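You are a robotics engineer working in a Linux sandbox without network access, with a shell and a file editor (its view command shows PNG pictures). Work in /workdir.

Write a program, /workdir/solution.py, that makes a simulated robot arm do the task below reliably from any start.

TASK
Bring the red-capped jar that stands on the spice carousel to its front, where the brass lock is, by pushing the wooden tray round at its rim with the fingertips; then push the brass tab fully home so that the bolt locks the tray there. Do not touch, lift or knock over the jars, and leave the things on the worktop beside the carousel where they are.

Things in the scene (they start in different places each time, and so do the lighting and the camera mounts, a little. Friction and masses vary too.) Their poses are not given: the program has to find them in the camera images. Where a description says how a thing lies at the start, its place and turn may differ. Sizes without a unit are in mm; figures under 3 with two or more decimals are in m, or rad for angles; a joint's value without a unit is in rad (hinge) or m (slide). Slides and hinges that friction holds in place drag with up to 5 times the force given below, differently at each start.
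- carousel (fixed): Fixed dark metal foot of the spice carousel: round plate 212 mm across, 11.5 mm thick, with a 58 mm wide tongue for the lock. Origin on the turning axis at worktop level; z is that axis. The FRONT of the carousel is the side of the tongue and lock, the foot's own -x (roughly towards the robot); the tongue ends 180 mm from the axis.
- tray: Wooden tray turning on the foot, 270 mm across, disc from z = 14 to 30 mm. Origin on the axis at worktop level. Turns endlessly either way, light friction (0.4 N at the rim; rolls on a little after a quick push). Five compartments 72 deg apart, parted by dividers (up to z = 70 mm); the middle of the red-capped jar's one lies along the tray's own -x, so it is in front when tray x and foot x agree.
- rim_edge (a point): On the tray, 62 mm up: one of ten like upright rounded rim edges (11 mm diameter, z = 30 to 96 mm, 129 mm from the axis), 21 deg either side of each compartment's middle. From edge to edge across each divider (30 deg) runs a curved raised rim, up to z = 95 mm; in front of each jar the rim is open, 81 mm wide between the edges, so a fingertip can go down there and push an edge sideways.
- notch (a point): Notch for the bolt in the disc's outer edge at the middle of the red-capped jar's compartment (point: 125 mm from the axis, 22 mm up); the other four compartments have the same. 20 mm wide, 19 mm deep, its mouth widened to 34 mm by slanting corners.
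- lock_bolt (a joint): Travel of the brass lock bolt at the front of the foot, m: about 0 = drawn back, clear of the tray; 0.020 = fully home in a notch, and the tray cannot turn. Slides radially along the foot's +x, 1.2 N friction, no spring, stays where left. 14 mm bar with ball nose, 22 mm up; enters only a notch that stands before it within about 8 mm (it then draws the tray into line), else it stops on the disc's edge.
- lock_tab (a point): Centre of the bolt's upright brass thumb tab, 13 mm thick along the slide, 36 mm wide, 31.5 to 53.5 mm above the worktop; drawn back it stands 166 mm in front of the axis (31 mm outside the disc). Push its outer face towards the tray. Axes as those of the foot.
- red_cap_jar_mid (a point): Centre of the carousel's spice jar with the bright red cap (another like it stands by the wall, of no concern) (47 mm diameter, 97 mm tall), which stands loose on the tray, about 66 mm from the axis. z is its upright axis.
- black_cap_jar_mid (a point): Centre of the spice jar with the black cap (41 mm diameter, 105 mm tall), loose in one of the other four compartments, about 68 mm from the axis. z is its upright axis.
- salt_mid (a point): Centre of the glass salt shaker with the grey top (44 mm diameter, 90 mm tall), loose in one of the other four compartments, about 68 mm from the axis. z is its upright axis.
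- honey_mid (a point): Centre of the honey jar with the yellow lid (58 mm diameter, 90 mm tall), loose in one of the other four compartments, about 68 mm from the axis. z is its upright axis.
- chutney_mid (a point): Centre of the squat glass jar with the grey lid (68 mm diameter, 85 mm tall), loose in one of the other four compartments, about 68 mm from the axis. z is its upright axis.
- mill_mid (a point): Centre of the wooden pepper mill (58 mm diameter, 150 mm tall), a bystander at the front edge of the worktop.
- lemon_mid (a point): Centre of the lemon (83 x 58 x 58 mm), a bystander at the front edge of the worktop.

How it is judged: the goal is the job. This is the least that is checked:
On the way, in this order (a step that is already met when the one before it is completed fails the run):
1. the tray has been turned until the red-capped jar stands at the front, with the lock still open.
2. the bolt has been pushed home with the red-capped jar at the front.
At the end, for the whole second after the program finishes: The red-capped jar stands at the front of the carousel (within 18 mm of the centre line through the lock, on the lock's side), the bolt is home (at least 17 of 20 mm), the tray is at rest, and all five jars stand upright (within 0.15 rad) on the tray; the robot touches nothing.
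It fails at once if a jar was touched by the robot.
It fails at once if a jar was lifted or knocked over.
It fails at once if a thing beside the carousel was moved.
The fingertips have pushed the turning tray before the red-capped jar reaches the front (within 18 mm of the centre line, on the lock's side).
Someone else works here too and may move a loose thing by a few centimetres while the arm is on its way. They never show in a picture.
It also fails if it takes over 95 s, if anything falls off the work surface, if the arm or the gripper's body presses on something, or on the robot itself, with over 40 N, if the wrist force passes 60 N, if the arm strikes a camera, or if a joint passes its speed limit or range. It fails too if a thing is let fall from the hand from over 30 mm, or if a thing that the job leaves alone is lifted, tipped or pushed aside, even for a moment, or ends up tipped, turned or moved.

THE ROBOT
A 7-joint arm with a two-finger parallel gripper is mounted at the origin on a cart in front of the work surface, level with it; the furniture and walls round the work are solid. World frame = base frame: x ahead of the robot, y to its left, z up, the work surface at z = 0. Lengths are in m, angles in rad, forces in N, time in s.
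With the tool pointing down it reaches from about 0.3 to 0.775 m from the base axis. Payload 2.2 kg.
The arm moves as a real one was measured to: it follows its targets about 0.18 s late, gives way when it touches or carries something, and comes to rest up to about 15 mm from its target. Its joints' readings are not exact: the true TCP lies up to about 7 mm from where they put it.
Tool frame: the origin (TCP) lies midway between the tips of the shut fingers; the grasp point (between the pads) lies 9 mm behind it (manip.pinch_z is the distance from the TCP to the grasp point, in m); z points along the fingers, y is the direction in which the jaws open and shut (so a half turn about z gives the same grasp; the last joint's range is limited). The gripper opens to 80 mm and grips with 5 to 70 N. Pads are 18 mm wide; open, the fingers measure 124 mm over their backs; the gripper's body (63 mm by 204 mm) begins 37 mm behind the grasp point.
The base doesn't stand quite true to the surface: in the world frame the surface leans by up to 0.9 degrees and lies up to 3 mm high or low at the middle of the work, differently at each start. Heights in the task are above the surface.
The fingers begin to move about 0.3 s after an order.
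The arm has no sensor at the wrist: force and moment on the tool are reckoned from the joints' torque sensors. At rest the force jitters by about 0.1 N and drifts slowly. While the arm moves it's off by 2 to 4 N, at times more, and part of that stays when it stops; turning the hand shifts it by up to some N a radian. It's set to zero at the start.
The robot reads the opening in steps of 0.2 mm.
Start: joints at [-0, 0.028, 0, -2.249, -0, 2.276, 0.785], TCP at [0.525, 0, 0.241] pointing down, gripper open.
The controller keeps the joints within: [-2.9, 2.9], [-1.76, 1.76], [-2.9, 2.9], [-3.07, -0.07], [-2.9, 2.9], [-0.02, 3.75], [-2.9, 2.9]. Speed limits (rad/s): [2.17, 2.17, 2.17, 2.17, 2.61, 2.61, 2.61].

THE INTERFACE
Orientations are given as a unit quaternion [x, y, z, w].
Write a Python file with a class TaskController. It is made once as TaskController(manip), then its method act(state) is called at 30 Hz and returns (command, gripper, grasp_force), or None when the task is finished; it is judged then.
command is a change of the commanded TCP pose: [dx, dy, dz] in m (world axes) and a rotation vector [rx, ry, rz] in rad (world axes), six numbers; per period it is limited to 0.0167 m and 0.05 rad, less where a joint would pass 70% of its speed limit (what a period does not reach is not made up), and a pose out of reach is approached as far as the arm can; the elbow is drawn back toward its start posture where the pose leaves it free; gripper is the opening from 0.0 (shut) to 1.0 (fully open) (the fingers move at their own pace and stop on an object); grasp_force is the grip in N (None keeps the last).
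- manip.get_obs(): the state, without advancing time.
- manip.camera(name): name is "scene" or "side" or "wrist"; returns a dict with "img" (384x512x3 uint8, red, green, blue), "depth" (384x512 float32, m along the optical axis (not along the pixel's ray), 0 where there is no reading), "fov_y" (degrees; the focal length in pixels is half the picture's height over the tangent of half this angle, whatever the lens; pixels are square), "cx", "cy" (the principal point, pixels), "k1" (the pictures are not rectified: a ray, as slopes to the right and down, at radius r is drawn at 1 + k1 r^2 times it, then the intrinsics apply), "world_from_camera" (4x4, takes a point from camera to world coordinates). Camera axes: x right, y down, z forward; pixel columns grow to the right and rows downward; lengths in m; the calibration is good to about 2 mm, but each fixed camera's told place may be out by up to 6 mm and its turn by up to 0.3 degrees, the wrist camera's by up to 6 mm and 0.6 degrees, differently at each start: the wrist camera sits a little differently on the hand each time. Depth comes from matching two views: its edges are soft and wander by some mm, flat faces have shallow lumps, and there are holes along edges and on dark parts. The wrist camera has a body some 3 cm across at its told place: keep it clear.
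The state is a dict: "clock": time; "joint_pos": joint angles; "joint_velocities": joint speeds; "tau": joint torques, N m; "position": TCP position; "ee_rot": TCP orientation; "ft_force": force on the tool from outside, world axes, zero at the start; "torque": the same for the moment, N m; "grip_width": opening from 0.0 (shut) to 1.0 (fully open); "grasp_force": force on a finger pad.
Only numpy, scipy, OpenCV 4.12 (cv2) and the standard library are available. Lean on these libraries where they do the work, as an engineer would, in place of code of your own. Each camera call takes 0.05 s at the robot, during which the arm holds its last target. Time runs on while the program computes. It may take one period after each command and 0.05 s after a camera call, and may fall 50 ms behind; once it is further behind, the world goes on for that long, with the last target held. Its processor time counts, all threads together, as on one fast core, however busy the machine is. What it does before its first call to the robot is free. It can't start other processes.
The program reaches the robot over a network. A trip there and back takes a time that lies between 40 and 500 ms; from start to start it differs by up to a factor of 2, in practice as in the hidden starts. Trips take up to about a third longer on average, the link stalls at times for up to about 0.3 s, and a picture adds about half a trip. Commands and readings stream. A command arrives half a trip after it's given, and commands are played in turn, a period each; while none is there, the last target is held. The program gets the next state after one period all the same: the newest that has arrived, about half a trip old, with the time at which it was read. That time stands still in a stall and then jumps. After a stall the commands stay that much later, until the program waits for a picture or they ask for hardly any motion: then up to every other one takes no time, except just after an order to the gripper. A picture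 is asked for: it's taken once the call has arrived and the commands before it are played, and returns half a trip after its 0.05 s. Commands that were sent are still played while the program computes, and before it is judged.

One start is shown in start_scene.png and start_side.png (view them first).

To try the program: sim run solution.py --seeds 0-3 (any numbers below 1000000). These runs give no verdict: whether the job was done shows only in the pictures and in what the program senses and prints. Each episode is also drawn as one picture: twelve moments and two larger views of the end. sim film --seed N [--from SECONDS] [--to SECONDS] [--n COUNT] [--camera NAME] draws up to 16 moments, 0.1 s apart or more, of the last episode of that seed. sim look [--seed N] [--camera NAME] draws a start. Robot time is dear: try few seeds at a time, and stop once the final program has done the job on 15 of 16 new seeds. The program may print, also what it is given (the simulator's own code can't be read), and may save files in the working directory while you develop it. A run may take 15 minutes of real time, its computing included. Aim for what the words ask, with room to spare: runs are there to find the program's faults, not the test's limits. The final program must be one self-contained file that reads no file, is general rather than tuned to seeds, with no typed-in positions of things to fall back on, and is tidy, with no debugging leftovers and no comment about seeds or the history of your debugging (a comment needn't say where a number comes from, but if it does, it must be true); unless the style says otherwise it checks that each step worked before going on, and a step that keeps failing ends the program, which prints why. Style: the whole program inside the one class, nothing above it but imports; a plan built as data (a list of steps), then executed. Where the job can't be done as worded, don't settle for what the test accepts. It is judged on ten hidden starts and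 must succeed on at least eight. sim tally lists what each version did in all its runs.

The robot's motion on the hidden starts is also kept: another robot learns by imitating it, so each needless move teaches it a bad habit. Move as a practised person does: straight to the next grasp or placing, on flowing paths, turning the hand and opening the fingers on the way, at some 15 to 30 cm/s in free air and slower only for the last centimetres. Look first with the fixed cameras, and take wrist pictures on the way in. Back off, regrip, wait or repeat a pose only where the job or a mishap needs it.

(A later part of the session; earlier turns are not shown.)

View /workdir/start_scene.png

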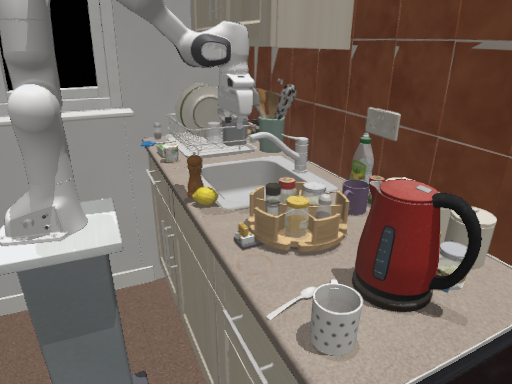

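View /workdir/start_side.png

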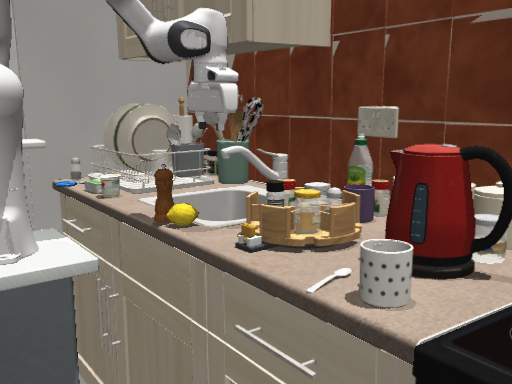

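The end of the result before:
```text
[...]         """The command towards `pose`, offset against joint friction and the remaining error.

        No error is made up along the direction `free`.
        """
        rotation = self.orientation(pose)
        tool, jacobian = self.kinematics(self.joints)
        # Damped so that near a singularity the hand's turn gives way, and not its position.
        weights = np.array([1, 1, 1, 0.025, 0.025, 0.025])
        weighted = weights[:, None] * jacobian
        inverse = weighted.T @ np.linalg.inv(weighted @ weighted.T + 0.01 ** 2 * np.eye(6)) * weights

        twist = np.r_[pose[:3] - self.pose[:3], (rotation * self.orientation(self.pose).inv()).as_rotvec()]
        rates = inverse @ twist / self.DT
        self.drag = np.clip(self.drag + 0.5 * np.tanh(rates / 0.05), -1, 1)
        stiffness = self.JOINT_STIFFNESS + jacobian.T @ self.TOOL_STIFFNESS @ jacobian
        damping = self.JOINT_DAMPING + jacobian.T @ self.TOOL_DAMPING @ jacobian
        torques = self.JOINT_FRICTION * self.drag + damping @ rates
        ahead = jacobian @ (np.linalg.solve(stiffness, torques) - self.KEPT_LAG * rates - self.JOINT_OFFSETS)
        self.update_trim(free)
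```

```bash
cd /workdir; sim run solution.py --seeds 100-107
```

```text
seed 100: ran (10.98 s, 0.08 s of it while the program computed)
  peaks (forces smoothed over 0.04 s; joint_speed as a share of its limit): {'wrist_N': 17.2, 'joint_speed': 0.49}
  printed:
    Done: the red-capped jar is 0.3 mm from the centre line, and the bolt is 19.9 mm in.
seed 101: ran (17.55 s, 0.13 s of it while the program computed)
  peaks (forces smoothed over 0.04 s; joint_speed as a share of its limit): {'wrist_N': 17.89, 'joint_speed': 0.53}
  printed:
    Done: the red-capped jar is 0.5 mm from the centre line, and the bolt is 20.7 mm in.
seed 102: ran (18.03 s, 0.07 s of it while the program computed)
  peaks (forces smoothed over 0.04 s; joint_speed as a share of its limit): {'wrist_N': 17.27, 'joint_speed': 0.54}
  printed:
    Failed: the tray stopped 3.4 degrees from its goal.
    Done: the red-capped jar is 13.4 mm from the centre line, and the bolt is 19.5 mm in.
seed 103: ran (15.77 s)
  peaks (forces smoothed over 0.04 s; joint_speed as a share of its limit): {'wrist_N': 12.9, 'joint_speed': 0.54}
  printed:
    Done: the red-capped jar is 2.4 mm from the centre line, and the bolt is 20.0 mm in.
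seed 104: ran (16.74 s)
  peaks (forces smoothed over 0.04 s; joint_speed as a share of its limit): {'wrist_N': 16.76, 'joint_speed': 0.54}
  printed:
    Done: the red-capped jar is 3.4 mm from the centre line, and the bolt is 19.8 mm in.
seed 105: ran (17.68 s, 0.24 s of it while the program computed)
  peaks (forces smoothed over 0.04 s; joint_speed as a share of its limit): {'wrist_N': 19.46, 'joint_speed': 0.54}
  printed:
    Done: the red-capped jar is 3.6 mm from the centre line, and the bolt is 19.9 mm in.
seed 106: ran (13.43 s)
  peaks (forces smoothed over 0.04 s; joint_speed as a share of its limit): {'wrist_N': 18.33, 'joint_speed': 0.52}
  printed:
    Done: the red-capped jar is 2.7 mm from the centre line, and the bolt is 20.0 mm in.
seed 107: ran (10.77 s)
  peaks (forces smoothed over 0.04 s; joint_speed as a share of its limit): {'wrist_N': 14.4, 'joint_speed': 0.51}
  printed:
    Done: the red-capped jar is 7.8 mm from the centre line, and the bolt is 20.1 mm in.
seed 100 drawn, picture: /workdir/pics/film_53_100.png
seed 101 drawn, picture: /workdir/pics/film_53_101.png
seed 102 drawn, picture: /workdir/pics/film_53_102.png
seed 103 drawn, picture: /workdir/pics/film_53_103.png
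seed 104 drawn, picture: /workdir/pics/film_53_104.png
seed 105 drawn, picture: /workdir/pics/film_53_105.png
seed 106 drawn, picture: /workdir/pics/film_53_106.png
seed 107 drawn, picture: /workdir/pics/film_53_107.png
8 run
```

```bash
cd /workdir; python - <<'E'
import cv2,numpy as np
t=[cv2.resize(cv2.imread('pics/film_53_%d.png'%s)[675:],(960,360),interpolation=cv2.INTER_AREA) for s in range(100,108)]
cv2.imwrite('a.png',np.vstack([np.hstack(t[i:i+2]) for i in range(0,8,2)]))
E
sim film --seed 102 --from 8 --to 14 --n 12 --camera scene
```

View /workdir/a.png

View /workdir/pics/film_53_102.png

```text
picture: /workdir/pics/part_1_102.png
```

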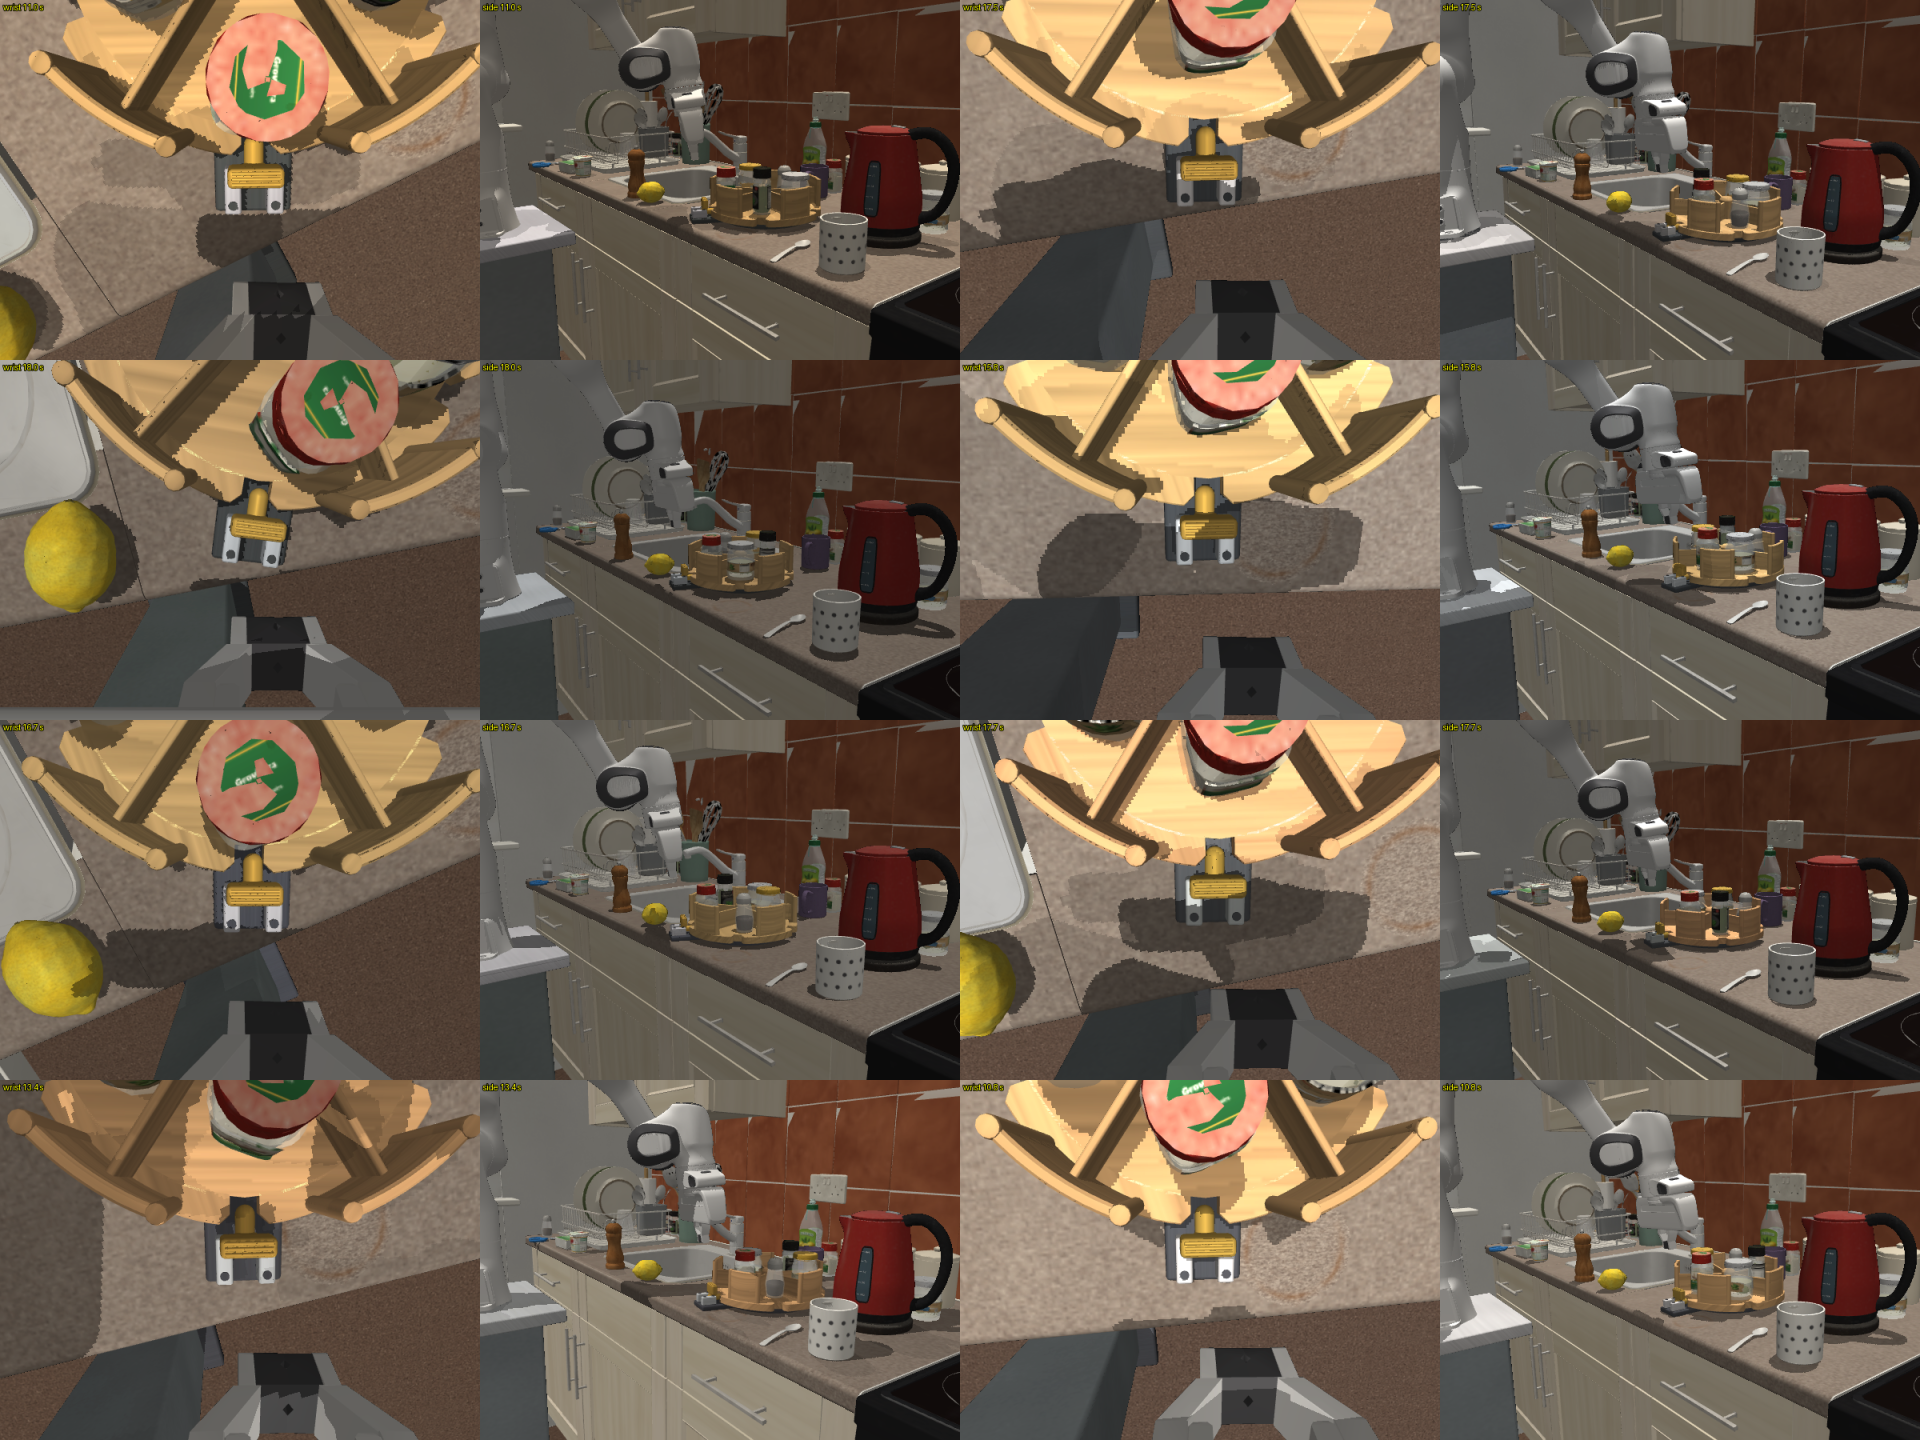

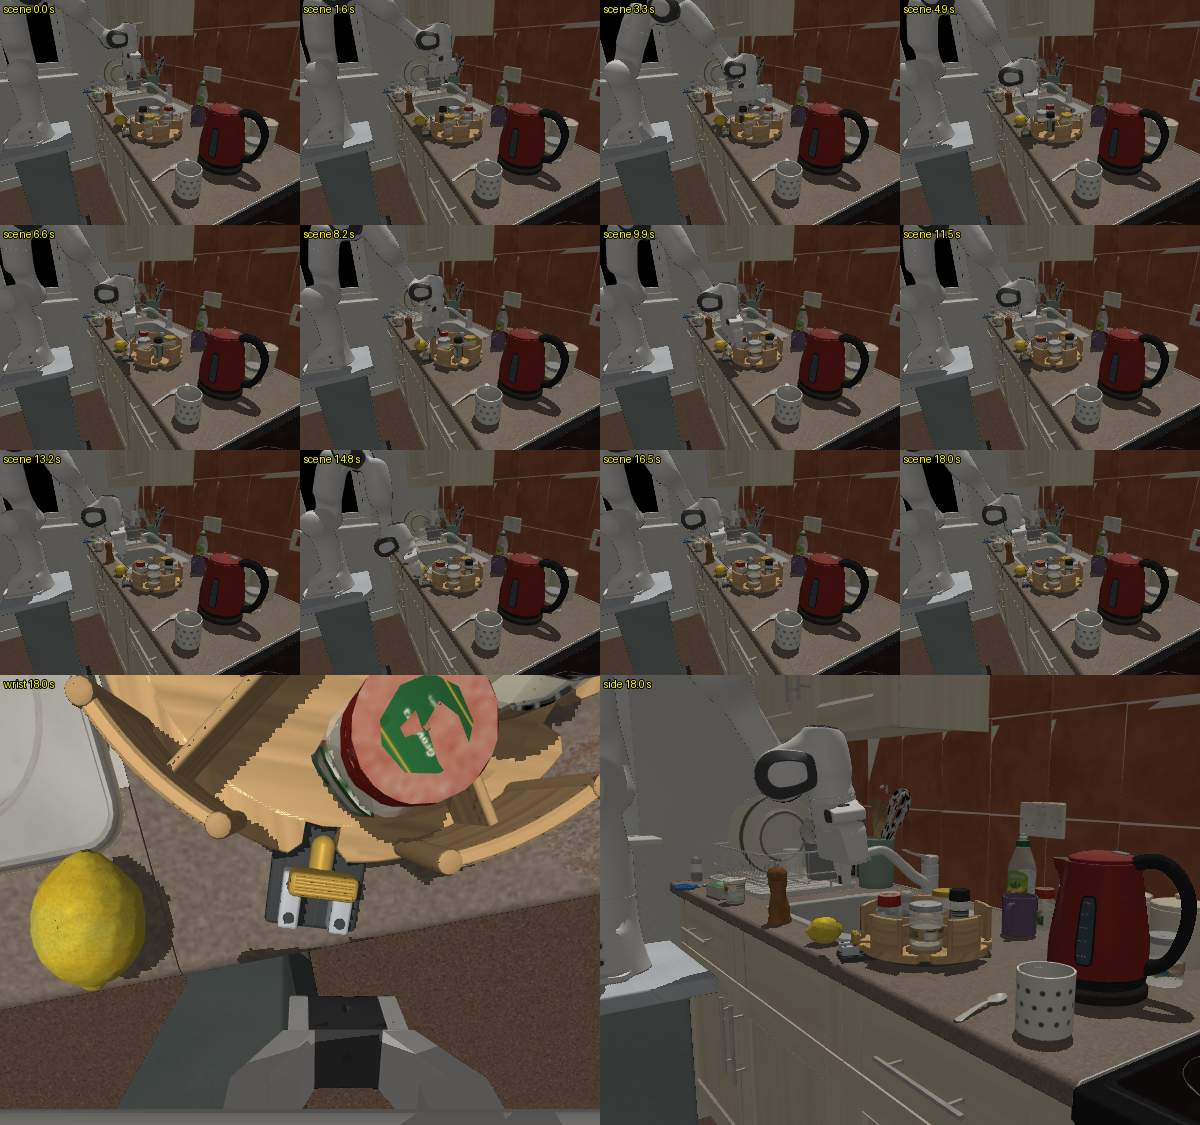

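```bash
cd /workdir && cat solution.py && ls . pics | head -80
```

View /workdir/pics/part_1_102.png

```text
from itertools import combinations

import cv2
import numpy as np
from scipy.ndimage import convolve1d
from scipy.optimize import least_squares
from scipy.spatial.transform import Rotation


class TaskController:
    """Turns the spice carousel until the red-capped jar is in front, then bolts it.

    The shut fingertips go down into a gap of the rim and push a rim edge round, in one
    or more strokes; then they push the brass tab home. Every step ends with a wrist
    picture, which checks that step and aims the next.

    Azimuths are measured about the carousel's axis, in world axes. A pose is
    (x, y, z, yaw, lean): at yaw = azimuth - pi the wrist camera is on the axis' side of the
    hand. The hand leans only towards the robot's base, which keeps the wrist joints calm.
    """

    # Carousel (m, rad); heights are above the worktop.
    SECTOR = np.radians(72)
    EDGE_ANGLE = np.radians(21)
    EDGE_RADIUS = 0.0055
    RIM_R, RIM_Z = 0.129, 0.095
    DISC_R, DISC_Z = 0.135, 0.030
    DIVIDER_Z = 0.070
    RED_CAP_R, RED_CAP_Z = 0.020, 0.127
    IN_FRONT = 0.018                # the red jar's largest distance from the lock's centre line
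    TAB_OPEN_R, TAB_HOME_R, TAB_Z = 0.166, 0.146, 0.0535
    TAB_HALF_THICK, TAB_HALF_WIDE = 0.0065, 0.018

    # The hand: its shut fingertips, and its body, which begins BODY_UP above the TCP.
    TIP_HALF_X, TIP_HALF_Y, PAD_LENGTH = 0.009, 0.0135, 0.0176
    BODY_HALF_X, BODY_HALF_Y, BODY_UP = 0.0315, 0.102, 0.046

    # Working poses of the TCP as (radius, height, lean).
    OVERVIEW = (0.085, 0.240, 0.0)
    OVER_RIM = (0.143, 0.120, 0.0)
    IN_RIM = (0.132, 0.082, 0.0)
    IN_RIM_MOST = (0.135, 0.087)    # furthest out and up that still has a hold on a rim edge
    LOCK_VIEW = (0.170, 0.140, np.radians(7))       # more lean up here would near a singularity
    AT_TAB = (0.193, 0.0435, np.radians(22))
    LEAD = np.radians(5)            # the fingertips go down this far short of the edge
    RUN_ON = np.radians(0.8)        # a stroke is aimed this much short, as the arm glides on
    ALIGNED = 0.006 / DISC_R        # largest angle between notch and bolt for bolting
    FORCE_LIMIT = 22.0              # N; a push ends at this rise in force
    ASTRAY = 0.011                  # a push ends if the TCP is this far off its path
    MAX_FAILURES = 6

    # Motion.
    DT = 1 / 30
    FAST, SWEEP, SLOW, CREEP = 0.26, 0.15, 0.09, 0.04       # m/s
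    RIM_ACCELERATION = 0.2          # m/s^2; gentle enough that the tray does not roll on
    TURN_RATE = 1.4                 # rad/s
    LAG = (7, 24)                   # least and most periods by which readings trail commands
    TRIM_GAIN = 0.8                 # 1/s

    # Arm: links and hand as (a, d, sin alpha); the joints' reading errors, fitted to wrist
    # pictures; and a spring-damper-friction model fitted to its motion.
    LINKS = ((0, 0.333, 0), (0, 0, -1), (0, 0.316, 1), (0.0825, 0, 1),
             (-0.0825, 0.384, -1), (0, 0, 1), (0.088, 0, 1), (0, 0.2192, 0))
    JOINT_OFFSETS = np.array([-0.0023, 0.0027, 0.0044, -0.0015, 0.0189, -0.0095, -0.0085])
    JOINT_STIFFNESS = np.diag([31, 28, 55, 22, 34, 31, 7])
    TOOL_STIFFNESS = np.diag([220, 220, 220, 9, 9, 9])
    JOINT_DAMPING = np.diag([7.0, 4.8, 12.0, 5.9, 8.0, 3.5, 0.9])
    TOOL_DAMPING = np.diag([16, 16, 16, 1, 1, 1])
    JOINT_FRICTION = np.array([0.2, 0.84, 0.5, 0.92, 0.72, 0.5, 0.42])
    JOINT_SPEEDS = 0.6 * np.array([2.17, 2.17, 2.17, 2.17, 2.61, 2.61, 2.61])
    ELBOW_PULL = 0.025              # share per period by which the controller draws the elbow back
    KEPT_LAG = 0.14                 # seconds of the damping's lag that are not made up

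    def __init__(self, manip):
        self.manip = manip
        self.state = None
        self.script = self.run()
        self.centre = None          # the axis at worktop level
        self.red = None             # azimuth of the middle of the red-capped jar's compartment
        self.front = None           # azimuth of the lock
        self.tab_r = None           # radius of the tab's middle
        self.arc = None             # range of azimuths in which the hand can work
        self.shunned = set()        # compartments, counted from the red one, too tight for the hand
        self.jars = None            # points on the jars' tops: radius, angle from `red`, height
        self.mount_shift = None     # correction to the wrist camera's place on the hand
        self.rays = {}              # each camera's undistorted pixel rays

    def act(self, state):
        self.state = state
        command = next(self.script, None)
        return None if command is None else (command, 0.0, 20.0)

    # ------------------------------------------------------------------ plan

    def run(self):
        """Survey, plan and execute; after a failed step, plan again from where things stand."""
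        self.start()
        lost = True
        for _ in range(self.MAX_FAILURES):
            try:
                if lost:
                    yield from self.rise()
                    self.survey()
                problem = yield from self.execute(self.make_plan(approach=lost))
                lost = False
            except RuntimeError as error:
                problem, lost = str(error), True
            if not problem:
                self.report()
                return
            print(f"Failed: {problem}.")
        print(f"Giving up after {self.MAX_FAILURES} failures; the last: {problem}.")

    def report(self):
        outward, aside = self.red_jar()
        off_line = abs(aside + outward * self.wrap(self.red - self.front))
        outcome = "Done" if off_line < self.IN_FRONT else "Locked, but the jar stands too far to one side"
        print(f"{outcome}: the red-capped jar is {1000 * off_line:.1f} mm from the centre line, "
              f"and the bolt is {1000 * (self.TAB_OPEN_R - self.tab_r):.1f} mm in.")

    @staticmethod
    def execute(plan):
        """Do the steps in turn, up to the first that reports a problem."""
        for step, *arguments in plan:
            problem = yield from step(*arguments)
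            if problem:
                return problem

    def make_plan(self, approach):
        """The list of (step, arguments...) that leads from the present state to the locked tray."""
        aim, tolerance = self.aim()
        strokes = [] if abs(self.wrap(self.red - aim)) < tolerance else self.choose_strokes(aim)
        plan = []
        if approach:
            plan.append((self.approach, self.entry(strokes[0]) if strokes else self.front))
        plan += [(self.turn, stroke, following) for stroke, following in zip(strokes, strokes[1:] + [None])]
        plan.append((self.bolt,))
        return plan

    def aim(self):
        """The azimuth that the red compartment is to have for bolting, and the tolerance on it.

        For a jar that stands well to one side, the notch's play is used to centre it better.
        """
        outward, aside = self.red_jar()
        room = self.IN_FRONT - 0.002
        narrowest = np.radians(1.8)
        low = np.clip((-room - aside) / outward, -self.ALIGNED, self.ALIGNED - narrowest)
        high = np.clip((room - aside) / outward, narrowest - self.ALIGNED, self.ALIGNED)
        return self.front + (low + high) / 2, (high - low) / 2

    def red_jar(self):
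        """The red jar's place along and across its compartment; the middle if not yet measured."""
        radius, angle, height = self.jars.T
        cap = (np.abs(self.wrap(angle)) < self.SECTOR / 2) & (np.abs(height - self.RED_CAP_Z) < 0.004)
        if cap.sum() > 300:
            right, left = np.percentile((radius * np.sin(angle))[cap], [1, 99])
            if left - right > 1.7 * self.RED_CAP_R:
                return np.percentile((radius * np.cos(angle))[cap], 99) - self.RED_CAP_R, (left + right) / 2
        return self.RIM_R / 2, 0.0

    def choose_strokes(self, aim):
        """The strokes with the least travel that turn the red compartment to `aim`.

        A stroke pushes in the direction `sense`, with the fingertips at `offset` from the
        red compartment, until that compartment is `short` of its aim.
        """
        contact = self.EDGE_ANGLE - (self.EDGE_RADIUS + self.TIP_HALF_Y) / self.RIM_R
        here = self.pose[3] + np.pi
        least = np.radians(15)
        options = []
        for sense in (1, -1):
            # Angles here are multiplied by `sense`, so that pushing increases them.
            low, high = sorted(sense * self.arc)
            low += self.LEAD
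            total = sense * (aim - self.red) % (2 * np.pi)
            foremost = high - (high - sense * self.red - contact) % self.SECTOR
            edges = [edge for edge in np.arange(foremost, low - total, -self.SECTOR)
                     if self.compartment(sense * edge) not in self.shunned]
            for count in (1, 2, 3):
                for chosen in map(np.array, combinations(edges, count)):
                    # Each edge is within the arc for part of the turn; hand over where two are.
                    earliest = np.maximum(low - chosen[1:], least)
                    latest = np.minimum(high - chosen[:-1], total - least)
                    stops = np.r_[(earliest + latest) / 2, total]
                    if (chosen[0] < low or chosen[-1] + total > high
                            or (earliest > latest).any() or (np.diff(stops) < least).any()):
                        continue
                    travel = (abs(sense * chosen[0] - here) + total + chosen[0] - chosen[-1]
                              + count * self.SECTOR + abs(sense * (chosen[-1] + total) - self.front))
                    options.append((travel, [
                        {"sense": sense, "offset": self.wrap(sense * edge - self.red), "short": total - stop}
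                        for edge, stop in zip(chosen, stops)]))
        if not options:
            raise RuntimeError("there is no room for the hand along the rim")
        return min(options, key=lambda option: option[0])[1]

    def entry(self, stroke):
        """Azimuth at which the fingertips go down for a stroke."""
        return self.near(self.red + stroke["offset"] - stroke["sense"] * self.LEAD, self.arc.mean())

    def compartment(self, azimuth):
        """Number of the compartment at `azimuth`, counted anticlockwise from the red one."""
        return np.round((azimuth - self.red) / self.SECTOR).astype(int) % 5

    def place_in_gap(self, stroke):
        """The (radius, height, lean) at which a stroke clears the jars; None if there is none."""
        radius, height, lean = self.IN_RIM
        furthest, highest = self.IN_RIM_MOST
        jar_r, jar_angle, jar_z = self.jars.T
        middle = stroke["offset"] - stroke["sense"] * self.LEAD / 2
        apart = np.maximum(np.abs(self.wrap(jar_angle - middle)) - self.LEAD / 2, 0)
        outward, aside = jar_r * np.cos(apart), jar_r * np.sin(apart)

        def reach(chosen):
            return np.sort(outward[chosen])[-15] if chosen.sum() > 30 else 0.0

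        # The hand's body passes over the short jars, over the red one if it is held high,
        # and only beside the black one.
        red = np.abs(self.wrap(jar_angle)) < self.SECTOR / 2
        fingers_clear = reach(aside < 0.025) + self.TIP_HALF_X + 0.009
        body_clear = reach(~red & (jar_z > height + self.BODY_UP)) + self.BODY_HALF_X + 0.005
        if max(fingers_clear, body_clear) > furthest:
            return None
        radius = np.clip(max(fingers_clear, body_clear) + 0.005, radius, furthest)
        return radius, highest if reach(red) + self.BODY_HALF_X + 0.010 > radius else height, lean

    # ----------------------------------------------------------------- steps
    # A step yields commands. It returns None if it worked and a problem if it fell short;
    # it raises RuntimeError if it has lost track of the tray.

    def approach(self, azimuth):
        """Fly in over the first gap, shutting the fingers, and measure the carousel from above."""
        view = self.polar(azimuth, *self.OVERVIEW)
        yield from self.follow([(0.08 * self.pose + 0.92 * view, self.FAST), (view, self.FAST / 2)])
        for _ in range(60):
            if self.state["grip_width"] < 0.03:
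                break
            yield self.command(self.pose)
        expected = self.red
        points, colours = yield from self.look()
        self.find_red(points, colours, 300)
        self.find_tab(points, colours)
        if abs(self.wrap(self.red - expected)) > np.radians(8):
            return "the tray does not stand as the fixed cameras saw it"

    def turn(self, stroke, following):
        """Push one rim edge round, lift out, and go on to the next gap or to the lock."""
        sense = stroke["sense"]
        goal = self.aim()[0] - sense * stroke["short"]
        entry = self.entry(stroke)
        place = self.place_in_gap(stroke)
        if place is None:
            self.shunned.add(self.compartment(entry))
            return "a jar leaves no room for the hand at this gap"
        touch = entry + sense * self.LEAD
        end = touch + self.near(goal - self.red, sense * np.pi / 2) - sense * self.RUN_ON
        idle = self.state["ft_force"]

        def blocked():
            down = self.pose[2] < self.centre[2] + place[1] + 0.001
            return ((down and np.linalg.norm(self.error) > self.ASTRAY)
                    or np.linalg.norm(self.state["ft_force"] - idle) > 1.4 * self.FORCE_LIMIT)

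        path = (self.swing(self.pose, entry, self.OVER_RIM) + [(self.polar(entry, *place), self.SLOW)]
                + self.sweep(entry, end, place))
        if (yield from self.follow(path, until=blocked)):
            raise RuntimeError("the fingertips were blocked at the rim")

        self.red = goal
        lifted = self.polar(end - sense * self.LEAD / 2, *self.OVER_RIM)
        if following:
            onward = self.swing(lifted, self.entry(following), self.OVER_RIM)
        else:
            onward = self.swing(lifted, self.front, self.LOCK_VIEW)
        yield from self.follow([(lifted, self.SWEEP)] + onward)
        if following:
            yield from self.look()
            tolerance = np.radians(8)
        else:
            yield from self.look_at_lock()
            goal, tolerance = self.aim()
        miss = self.wrap(self.red - goal)
        if abs(miss) > tolerance:
            return f"the tray stopped {np.degrees(miss):.1f} degrees from its goal"

    def bolt(self):
        """Push the tab until it stops, withdraw, and see that the bolt is home."""
        radius, height, outward_lean = self.AT_TAB
        inward = -np.array([np.cos(self.front), np.sin(self.front), 0])
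        # Only the lean's share along the slide takes the wrist camera away from the red jar.
        tab = self.polar(self.front, self.TAB_HOME_R, 0, 0)[:2]
        lean = outward_lean / max(inward[:2] @ tab / np.linalg.norm(tab), 0.88)
        home = self.TAB_HOME_R + self.TAB_HALF_THICK + self.TIP_HALF_X * np.cos(outward_lean)
< truncated lines 295-428 >
...(to, start):
        """The move from one 4x4 pose to another, as a shift and a rotation vector."""
        return np.r_[to[:3, 3] - start[:3, 3], Rotation.from_matrix(to[:3, :3] @ start[:3, :3].T).as_rotvec()]

    @staticmethod
    def orientation(pose):
        bearing = np.arctan2(pose[1], pose[0])
        return Rotation.from_euler("ZYZ", [bearing, np.pi - pose[4], np.pi + bearing - pose[3]])

    def measured(self):
        """The tool's pose and Jacobian by the latest joint readings, freed of their errors."""
        return self.kinematics(self.state["joint_pos"] + self.JOINT_OFFSETS)

    def kinematics(self, joints):
        """The tool's 4x4 pose and its Jacobian."""
        frame, frames = np.eye(4), []
        for (a, d, sa), q in zip(self.LINKS, np.r_[joints, -np.pi / 4]):
            ca, c, s = 1 - abs(sa), np.cos(q), np.sin(q)
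            frame = frame @ [[c, -s, 0, a], [s * ca, c * ca, -sa, -d * sa],
                             [s * sa, c * sa, ca, d * ca], [0, 0, 0, 1]]
            frames.append(frame)
        axes, origins = np.array(frames)[:7, :3, 2], np.array(frames)[:7, :3, 3]
        return frame, np.hstack([np.cross(axes, frame[:3, 3] - origins), axes]).T

    # ------------------------------------------------------------ perception

    def picture(self, name):
        """A camera's points in its own frame, their HSV colours, and the camera's pose."""
        shot = self.manip.camera(name)
        depth = shot["depth"]
        if name not in self.rays:
            rows, columns = depth.shape
            focal = rows / 2 / np.tan(np.radians(shot["fov_y"]) / 2)
            v, u = np.mgrid[:rows, :columns]
            x, y = np.float32((u - shot["cx"]) / focal), np.float32((v - shot["cy"]) / focal)
            drawn, scale = x * x + y * y, 1
            for _ in range(3):
                scale = 1 + np.float32(shot["k1"]) * drawn / scale ** 2
            self.rays[name] = np.dstack([x / scale, y / scale, np.ones_like(x)]).reshape(-1, 3)
        depth = depth.ravel()
        seen = np.flatnonzero(depth)
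        colours = cv2.cvtColor(shot["img"], cv2.COLOR_RGB2HSV).reshape(-1, 3).take(seen, axis=0)
        return (self.rays[name].take(seen, axis=0) * depth[seen, None], colours,
                np.array(shot["world_from_camera"]))

    @staticmethod
    def transform(pose, points):
        return cv2.transform(points[None], pose[:3])[0]

    @staticmethod
    def is_wood(colours, yellowest=31):
        """Wood or brass; the brighter the light, the yellower they look."""
        hue, saturation, value = colours.T
        return (hue >= 11) & (hue <= yellowest) & (saturation > 75) & (value > 35)

    def survey(self):
        """Rough estimates from the fixed cameras: of the tray, and the first time of its foot too."""
        clouds = []
        for name in ("scene", "side"):
            points, colours, camera = self.picture(name)
            points = self.transform(camera, points)
            keep = ((points[:, 0] > 0.25) & (points[:, 0] < 1.0) & (np.abs(points[:, 1]) < 0.8)
                    & (points[:, 2] > -0.02) & (points[:, 2] < 0.22))
            clouds.append((points[keep], colours[keep]))
        points, colours = map(np.vstack, zip(*clouds))
        wood = points[self.is_wood(colours, yellowest=26)]      # leaves out the lemon
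        if self.arc is None:
            self.find_axis(points, wood)

        radius, azimuth, height = self.cylindrical(wood)
        walls = (radius < 0.145) & (height > 0.045) & (height < self.RIM_Z)
        rim = walls & (np.abs(radius - self.RIM_R) < 0.012)
        self.red = np.angle(-np.exp(5j * azimuth[rim]).sum()) / 5       # some compartment's middle
        self.fit_tray(wood[walls])
        self.jars = np.empty((0, 3))
        if not self.find_red(points, colours, 8, reddish=7):
            raise RuntimeError("the red-capped jar is not in sight")
        # The black-capped jar is the one that reaches higher than the hand's body can pass.
        numbers, shades = self.caps(points, colours)
        darkest = numbers[numbers > 0][np.argsort(shades[numbers > 0, 2])[:40]]
        self.shunned = {np.bincount(darkest).argmax()} if len(darkest) else set()
        if self.arc is None:
            towards_base = np.arctan2(-self.centre[1], -self.centre[0]) % (2 * np.pi)
            self.find_lock(wood, towards_base)
            self.arc = self.free_arc(points, towards_base)

    def find_axis(self, points, wood):
        """The axis is where a ring of the rim's size covers the most wood."""
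        rim = wood[(wood[:, 2] > 0.025) & (wood[:, 2] < self.RIM_Z)]
        cell = 0.004
        xs, ys = np.arange(0.25, 1.0, cell), np.arange(-0.8, 0.8, cell)
        counts = np.minimum(np.histogram2d(rim[:, 0], rim[:, 1], (xs, ys))[0], 4)
        distance = cell * np.hypot(*np.mgrid[-40:41, -40:41])
        ring = (np.abs(distance - self.RIM_R) < 0.006) + 0.3 * (distance < self.DISC_R)
        votes = cv2.filter2D(counts, -1, ring, borderType=cv2.BORDER_CONSTANT)
        i, j = np.unravel_index(votes.argmax(), votes.shape)
        if votes[i, j] < 200:
            raise RuntimeError("the carousel is not in sight")
        self.centre = np.array([xs[i] + cell / 2, ys[j] + cell / 2, 0.0])
        radius, _, height = self.cylindrical(points)
        self.centre[2] = np.median(height[(radius > 0.16) & (radius < 0.25) & (height < 0.02)])

    def find_lock(self, wood, towards_base):
        """The front is where brass stands outside the disc, on the robot's side."""
        radius, azimuth, height = self.cylindrical(wood)
        azimuth = self.near(azimuth, towards_base)
        brass = azimuth[(np.abs(radius - self.TAB_OPEN_R) < 0.015) & (height > 0.02) & (height < 0.06)
                        & (np.abs(azimuth - towards_base) < np.pi / 2)]
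        if len(brass) < 10:
            raise RuntimeError("the lock is not in sight")
        self.front = self.densest(brass, self.TAB_HALF_WIDE / self.TAB_OPEN_R)

    def free_arc(self, points, towards_base):
        """The range of azimuths round the front in which the hand reaches and clears tall things."""
        radius, _, height = self.cylindrical(points)
        things = points[(radius > 0.16) & (radius < 0.35) & (height > 0.09)]
        cells, counts = np.unique(np.round(things / 0.01), axis=0, return_counts=True)
        things = cells[counts >= 4] * 0.01
        margin = 0.025

        def blocked(azimuth):
            pose = self.polar(azimuth, *self.IN_RIM)
            x, y, z = self.orientation(pose).inv().apply(things - pose[:3]).T
            body = ((np.abs(x) < self.BODY_HALF_X + margin) & (np.abs(y) < self.BODY_HALF_Y + margin)
                    & (z < margin - self.BODY_UP))
            wrist = (np.hypot(x, y) < 0.055 + margin) & (z < margin - 0.11)
            return (body | wrist).any()

        # The last joint's range ends the arc on the robot's left.
        limits = []
        for bound in (max(towards_base - np.radians(90), np.radians(72)), towards_base + np.radians(90)):
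            azimuths = np.linspace(self.front, bound, 25)
            limits.append(next((a for a, b in zip(azimuths, azimuths[1:]) if blocked(b)), bound))
        return np.array(limits)

    def look(self):
        """Measure the tray in a wrist picture; returns the picture's points and colours."""
        for _ in range(3):                      # the arm is still gliding to a stop
            yield self.command(self.pose)
        points, colours, camera = self.picture("wrist")
        self.trail = [self.pose[:3]] * self.LAG[1]
        self.state = self.manip.get_obs()
        if self.mount_shift is None:
            self.calibrate(points[points[:, 2] < 0.125])
        camera[:3, 3] += camera[:3, :3] @ self.mount[:3, :3].T @ self.mount_shift
        camera = self.measured()[0] @ np.linalg.inv(self.kinematics(self.state["joint_pos"])[0]) @ camera
        points, colours = self.transform(camera, points[::2]), colours[::2]

        wood = points[self.is_wood(colours)]
        radius, _, height = self.cylindrical(wood)
        disc = height[(radius < self.DISC_R) & (np.abs(height - self.DISC_Z) < 0.02)]
        if len(disc) < 300:
            raise RuntimeError("the tray is not in the wrist picture")
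        rise = self.densest(disc, 0.003) - self.DISC_Z
        self.centre[2] += rise
        height -= rise
        rim = (np.abs(radius - self.RIM_R) < 0.025) & (np.abs(height - self.RIM_Z) < 0.005)
        dividers = (radius < 0.11) & (np.abs(height - self.DIVIDER_Z) < 0.004)
        self.fit_tray(wood[rim | dividers])
        radius, azimuth, height = self.cylindrical(points)
        tops = (radius < self.RIM_R - 0.004) & (height > 0.108) & (height < 0.142)
        self.jars = np.vstack([self.jars, np.column_stack([radius, azimuth - self.red, height])[tops]])
        return points, colours

    def look_at_lock(self):
        """Measure the tray and the tab in one picture, in which the red cap must show."""
        points, colours = yield from self.look()
        if not self.find_tab(points, colours):
            raise RuntimeError("the tab is not in the wrist picture")
        if not self.find_red(points, colours, 200):
            raise RuntimeError("the red-capped jar is not at the front")

    def calibrate(self, points):
        """Find the error in the wrist camera's place from where it sees the shut fingertips."""
        x, y, z = self.transform(self.mount, points).T
        pads = (np.abs(y) < 0.02) & (z > -0.013) & (z < -0.006) & (np.abs(x - self.TIP_HALF_X) < 0.01)
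        if pads.sum() < 100:
            raise RuntimeError("the shut fingertips are not in the wrist picture")
        face = np.median(x[pads])
        middle = np.mean(np.percentile(y[pads & (np.abs(x - face) < 0.0015)], [5, 95]))
        ledge = (np.abs(y - middle) < 0.005) & (x < face - 0.003) & (np.abs(z + self.PAD_LENGTH) < 0.008)
        if ledge.sum() < 20:
            raise RuntimeError("the pads' upper ends are not in the wrist picture")
        self.mount_shift = np.array([self.TIP_HALF_X - face, -middle, -self.PAD_LENGTH - np.median(z[ledge])])

    def fit_tray(self, points):
        """Refine the axis and the tray's angle on points of the rim and the dividers."""
        if len(points) < 50:
            raise RuntimeError("too little of the tray's rim is in sight")
        points = points[::1 + len(points) // 1500, :2].astype(float)
        half = self.SECTOR / 2

        def distances(guess):
            x, y = (points - guess[:2]).T
            radius = np.hypot(x, y)
            off = np.abs((np.arctan2(y, x) - guess[2]) % self.SECTOR - half)    # angle from a divider
            to_rim = np.hypot(radius - self.RIM_R, radius * np.maximum(off - half + self.EDGE_ANGLE, 0))
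            return np.where(radius > 0.113, to_rim, radius * np.sin(off))

        fit = least_squares(distances, [*self.centre[:2], self.red], loss="cauchy", f_scale=0.005,
                            x_scale=[1, 1, 1 / self.RIM_R], xtol=1e-4, max_nfev=25)
        if np.median(fit.fun) > 0.008:
            raise RuntimeError("what is in sight does not match the tray")
        self.centre[:2], self.red = fit.x[:2], fit.x[2]

    def caps(self, points, colours):
        """Compartment numbers and colours of the points at the height of the jars' caps."""
        radius, azimuth, height = self.cylindrical(points)
        caps = (radius > 0.03) & (radius < 0.12) & (height > 0.105) & (height < 0.142)
        return self.compartment(azimuth[caps]), colours[caps]

    def find_red(self, points, colours, least, reddish=13):
        """Pick the compartment with the red cap; False if fewer than `least` points show it.

        Hues up to `reddish` count, since from above the cap looks salmon.
        """
        numbers, shades = self.caps(points, colours)
        hue, saturation, value = shades.T
        red = ((hue <= reddish) | (hue >= 172)) & (saturation > 70) & (value > 40)
        counts = np.bincount(numbers[red], minlength=5)
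        if counts.max() < least:
            return False
        self.red += self.SECTOR * counts.argmax()
        self.jars[:, 1] -= self.SECTOR * counts.argmax()
        self.shunned = {(number - counts.argmax()) % 5 for number in self.shunned}
        return True

    def find_tab(self, points, colours):
        """Measure the azimuth and radius of the tab from its top; False if that is not in sight."""
        radius, azimuth, height = self.cylindrical(points[self.is_wood(colours)])
        side = radius * np.sin(azimuth - self.front)
        top = ((np.abs(height - self.TAB_Z) < 0.005) & (radius > 0.137) & (radius < 0.18)
               & (np.abs(self.wrap(azimuth - self.front)) < np.radians(14)))
        if top.sum() < 60:
            return False
        top &= np.abs(side - self.densest(side[top], self.TAB_HALF_WIDE)) < self.TAB_HALF_WIDE + 0.005
        top &= np.abs(radius - self.densest(radius[top], self.TAB_HALF_THICK)) < self.TAB_HALF_THICK + 0.003
        left, right = np.percentile(self.near(azimuth[top], self.front), [3, 97])
        if (right - left) * np.median(radius[top]) < 1.5 * self.TAB_HALF_WIDE:
            return False
        self.front = (left + right) / 2
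        self.tab_r = np.mean(np.percentile(radius[top] * np.cos(azimuth[top] - self.front), [10, 90]))
        return True

    def cylindrical(self, points):
        """Radius, azimuth and height of points about the carousel's axis."""
        x, y, z = (points - self.centre).T
        return np.hypot(x, y), np.arctan2(y, x), z

    @staticmethod
    def densest(values, reach):
        """The middle of the largest cluster among `values`, of half width `reach`."""
        values = np.sort(values)
        ends = np.searchsorted(values, values + 2 * reach)
        best = np.argmax(ends - np.arange(len(values)))
        return np.median(values[best:ends[best]])

    @staticmethod
    def wrap(angle):
        return (angle + np.pi) % (2 * np.pi) - np.pi

    def near(self, angle, reference):
        """The same direction as `angle`, within half a turn of `reference`."""
        return reference + self.wrap(angle - reference)
.:
a.png
b.png
data
dev
pics
solution.py
start_scene.png
start_side.png
w0.png
w1.png
w2.png
w3.png

pics:
film_10_0.png
film_10_1.png
film_10_2.png
film_10_3.png
film_13_0.png
film_13_1.png
film_13_2.png
film_15_0.png
film_15_1.png
film_18_0.png
film_18_1.png
film_18_2.png
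film_21_0.png
film_21_1.png
film_21_2.png
film_27_3.png
film_27_4.png
film_27_5.png
film_27_6.png
film_27_7.png
film_27_8.png
film_30_3.png
film_30_4.png
film_30_5.png
film_33_10.png
film_33_11.png
film_33_9.png
film_37_11.png
film_37_12.png
film_37_13.png
film_37_14.png
film_38_4.png
film_44_15.png
film_44_16.png
film_44_17.png
film_44_18.png
film_44_19.png
film_44_20.png
film_45_16.png
film_53_100.png
film_53_101.png
film_53_102.png
film_53_103.png
film_53_104.png
film_53_105.png
film_53_106.png
film_53_107.png
look_1.png
part_0_1.png
part_1_102.png
```

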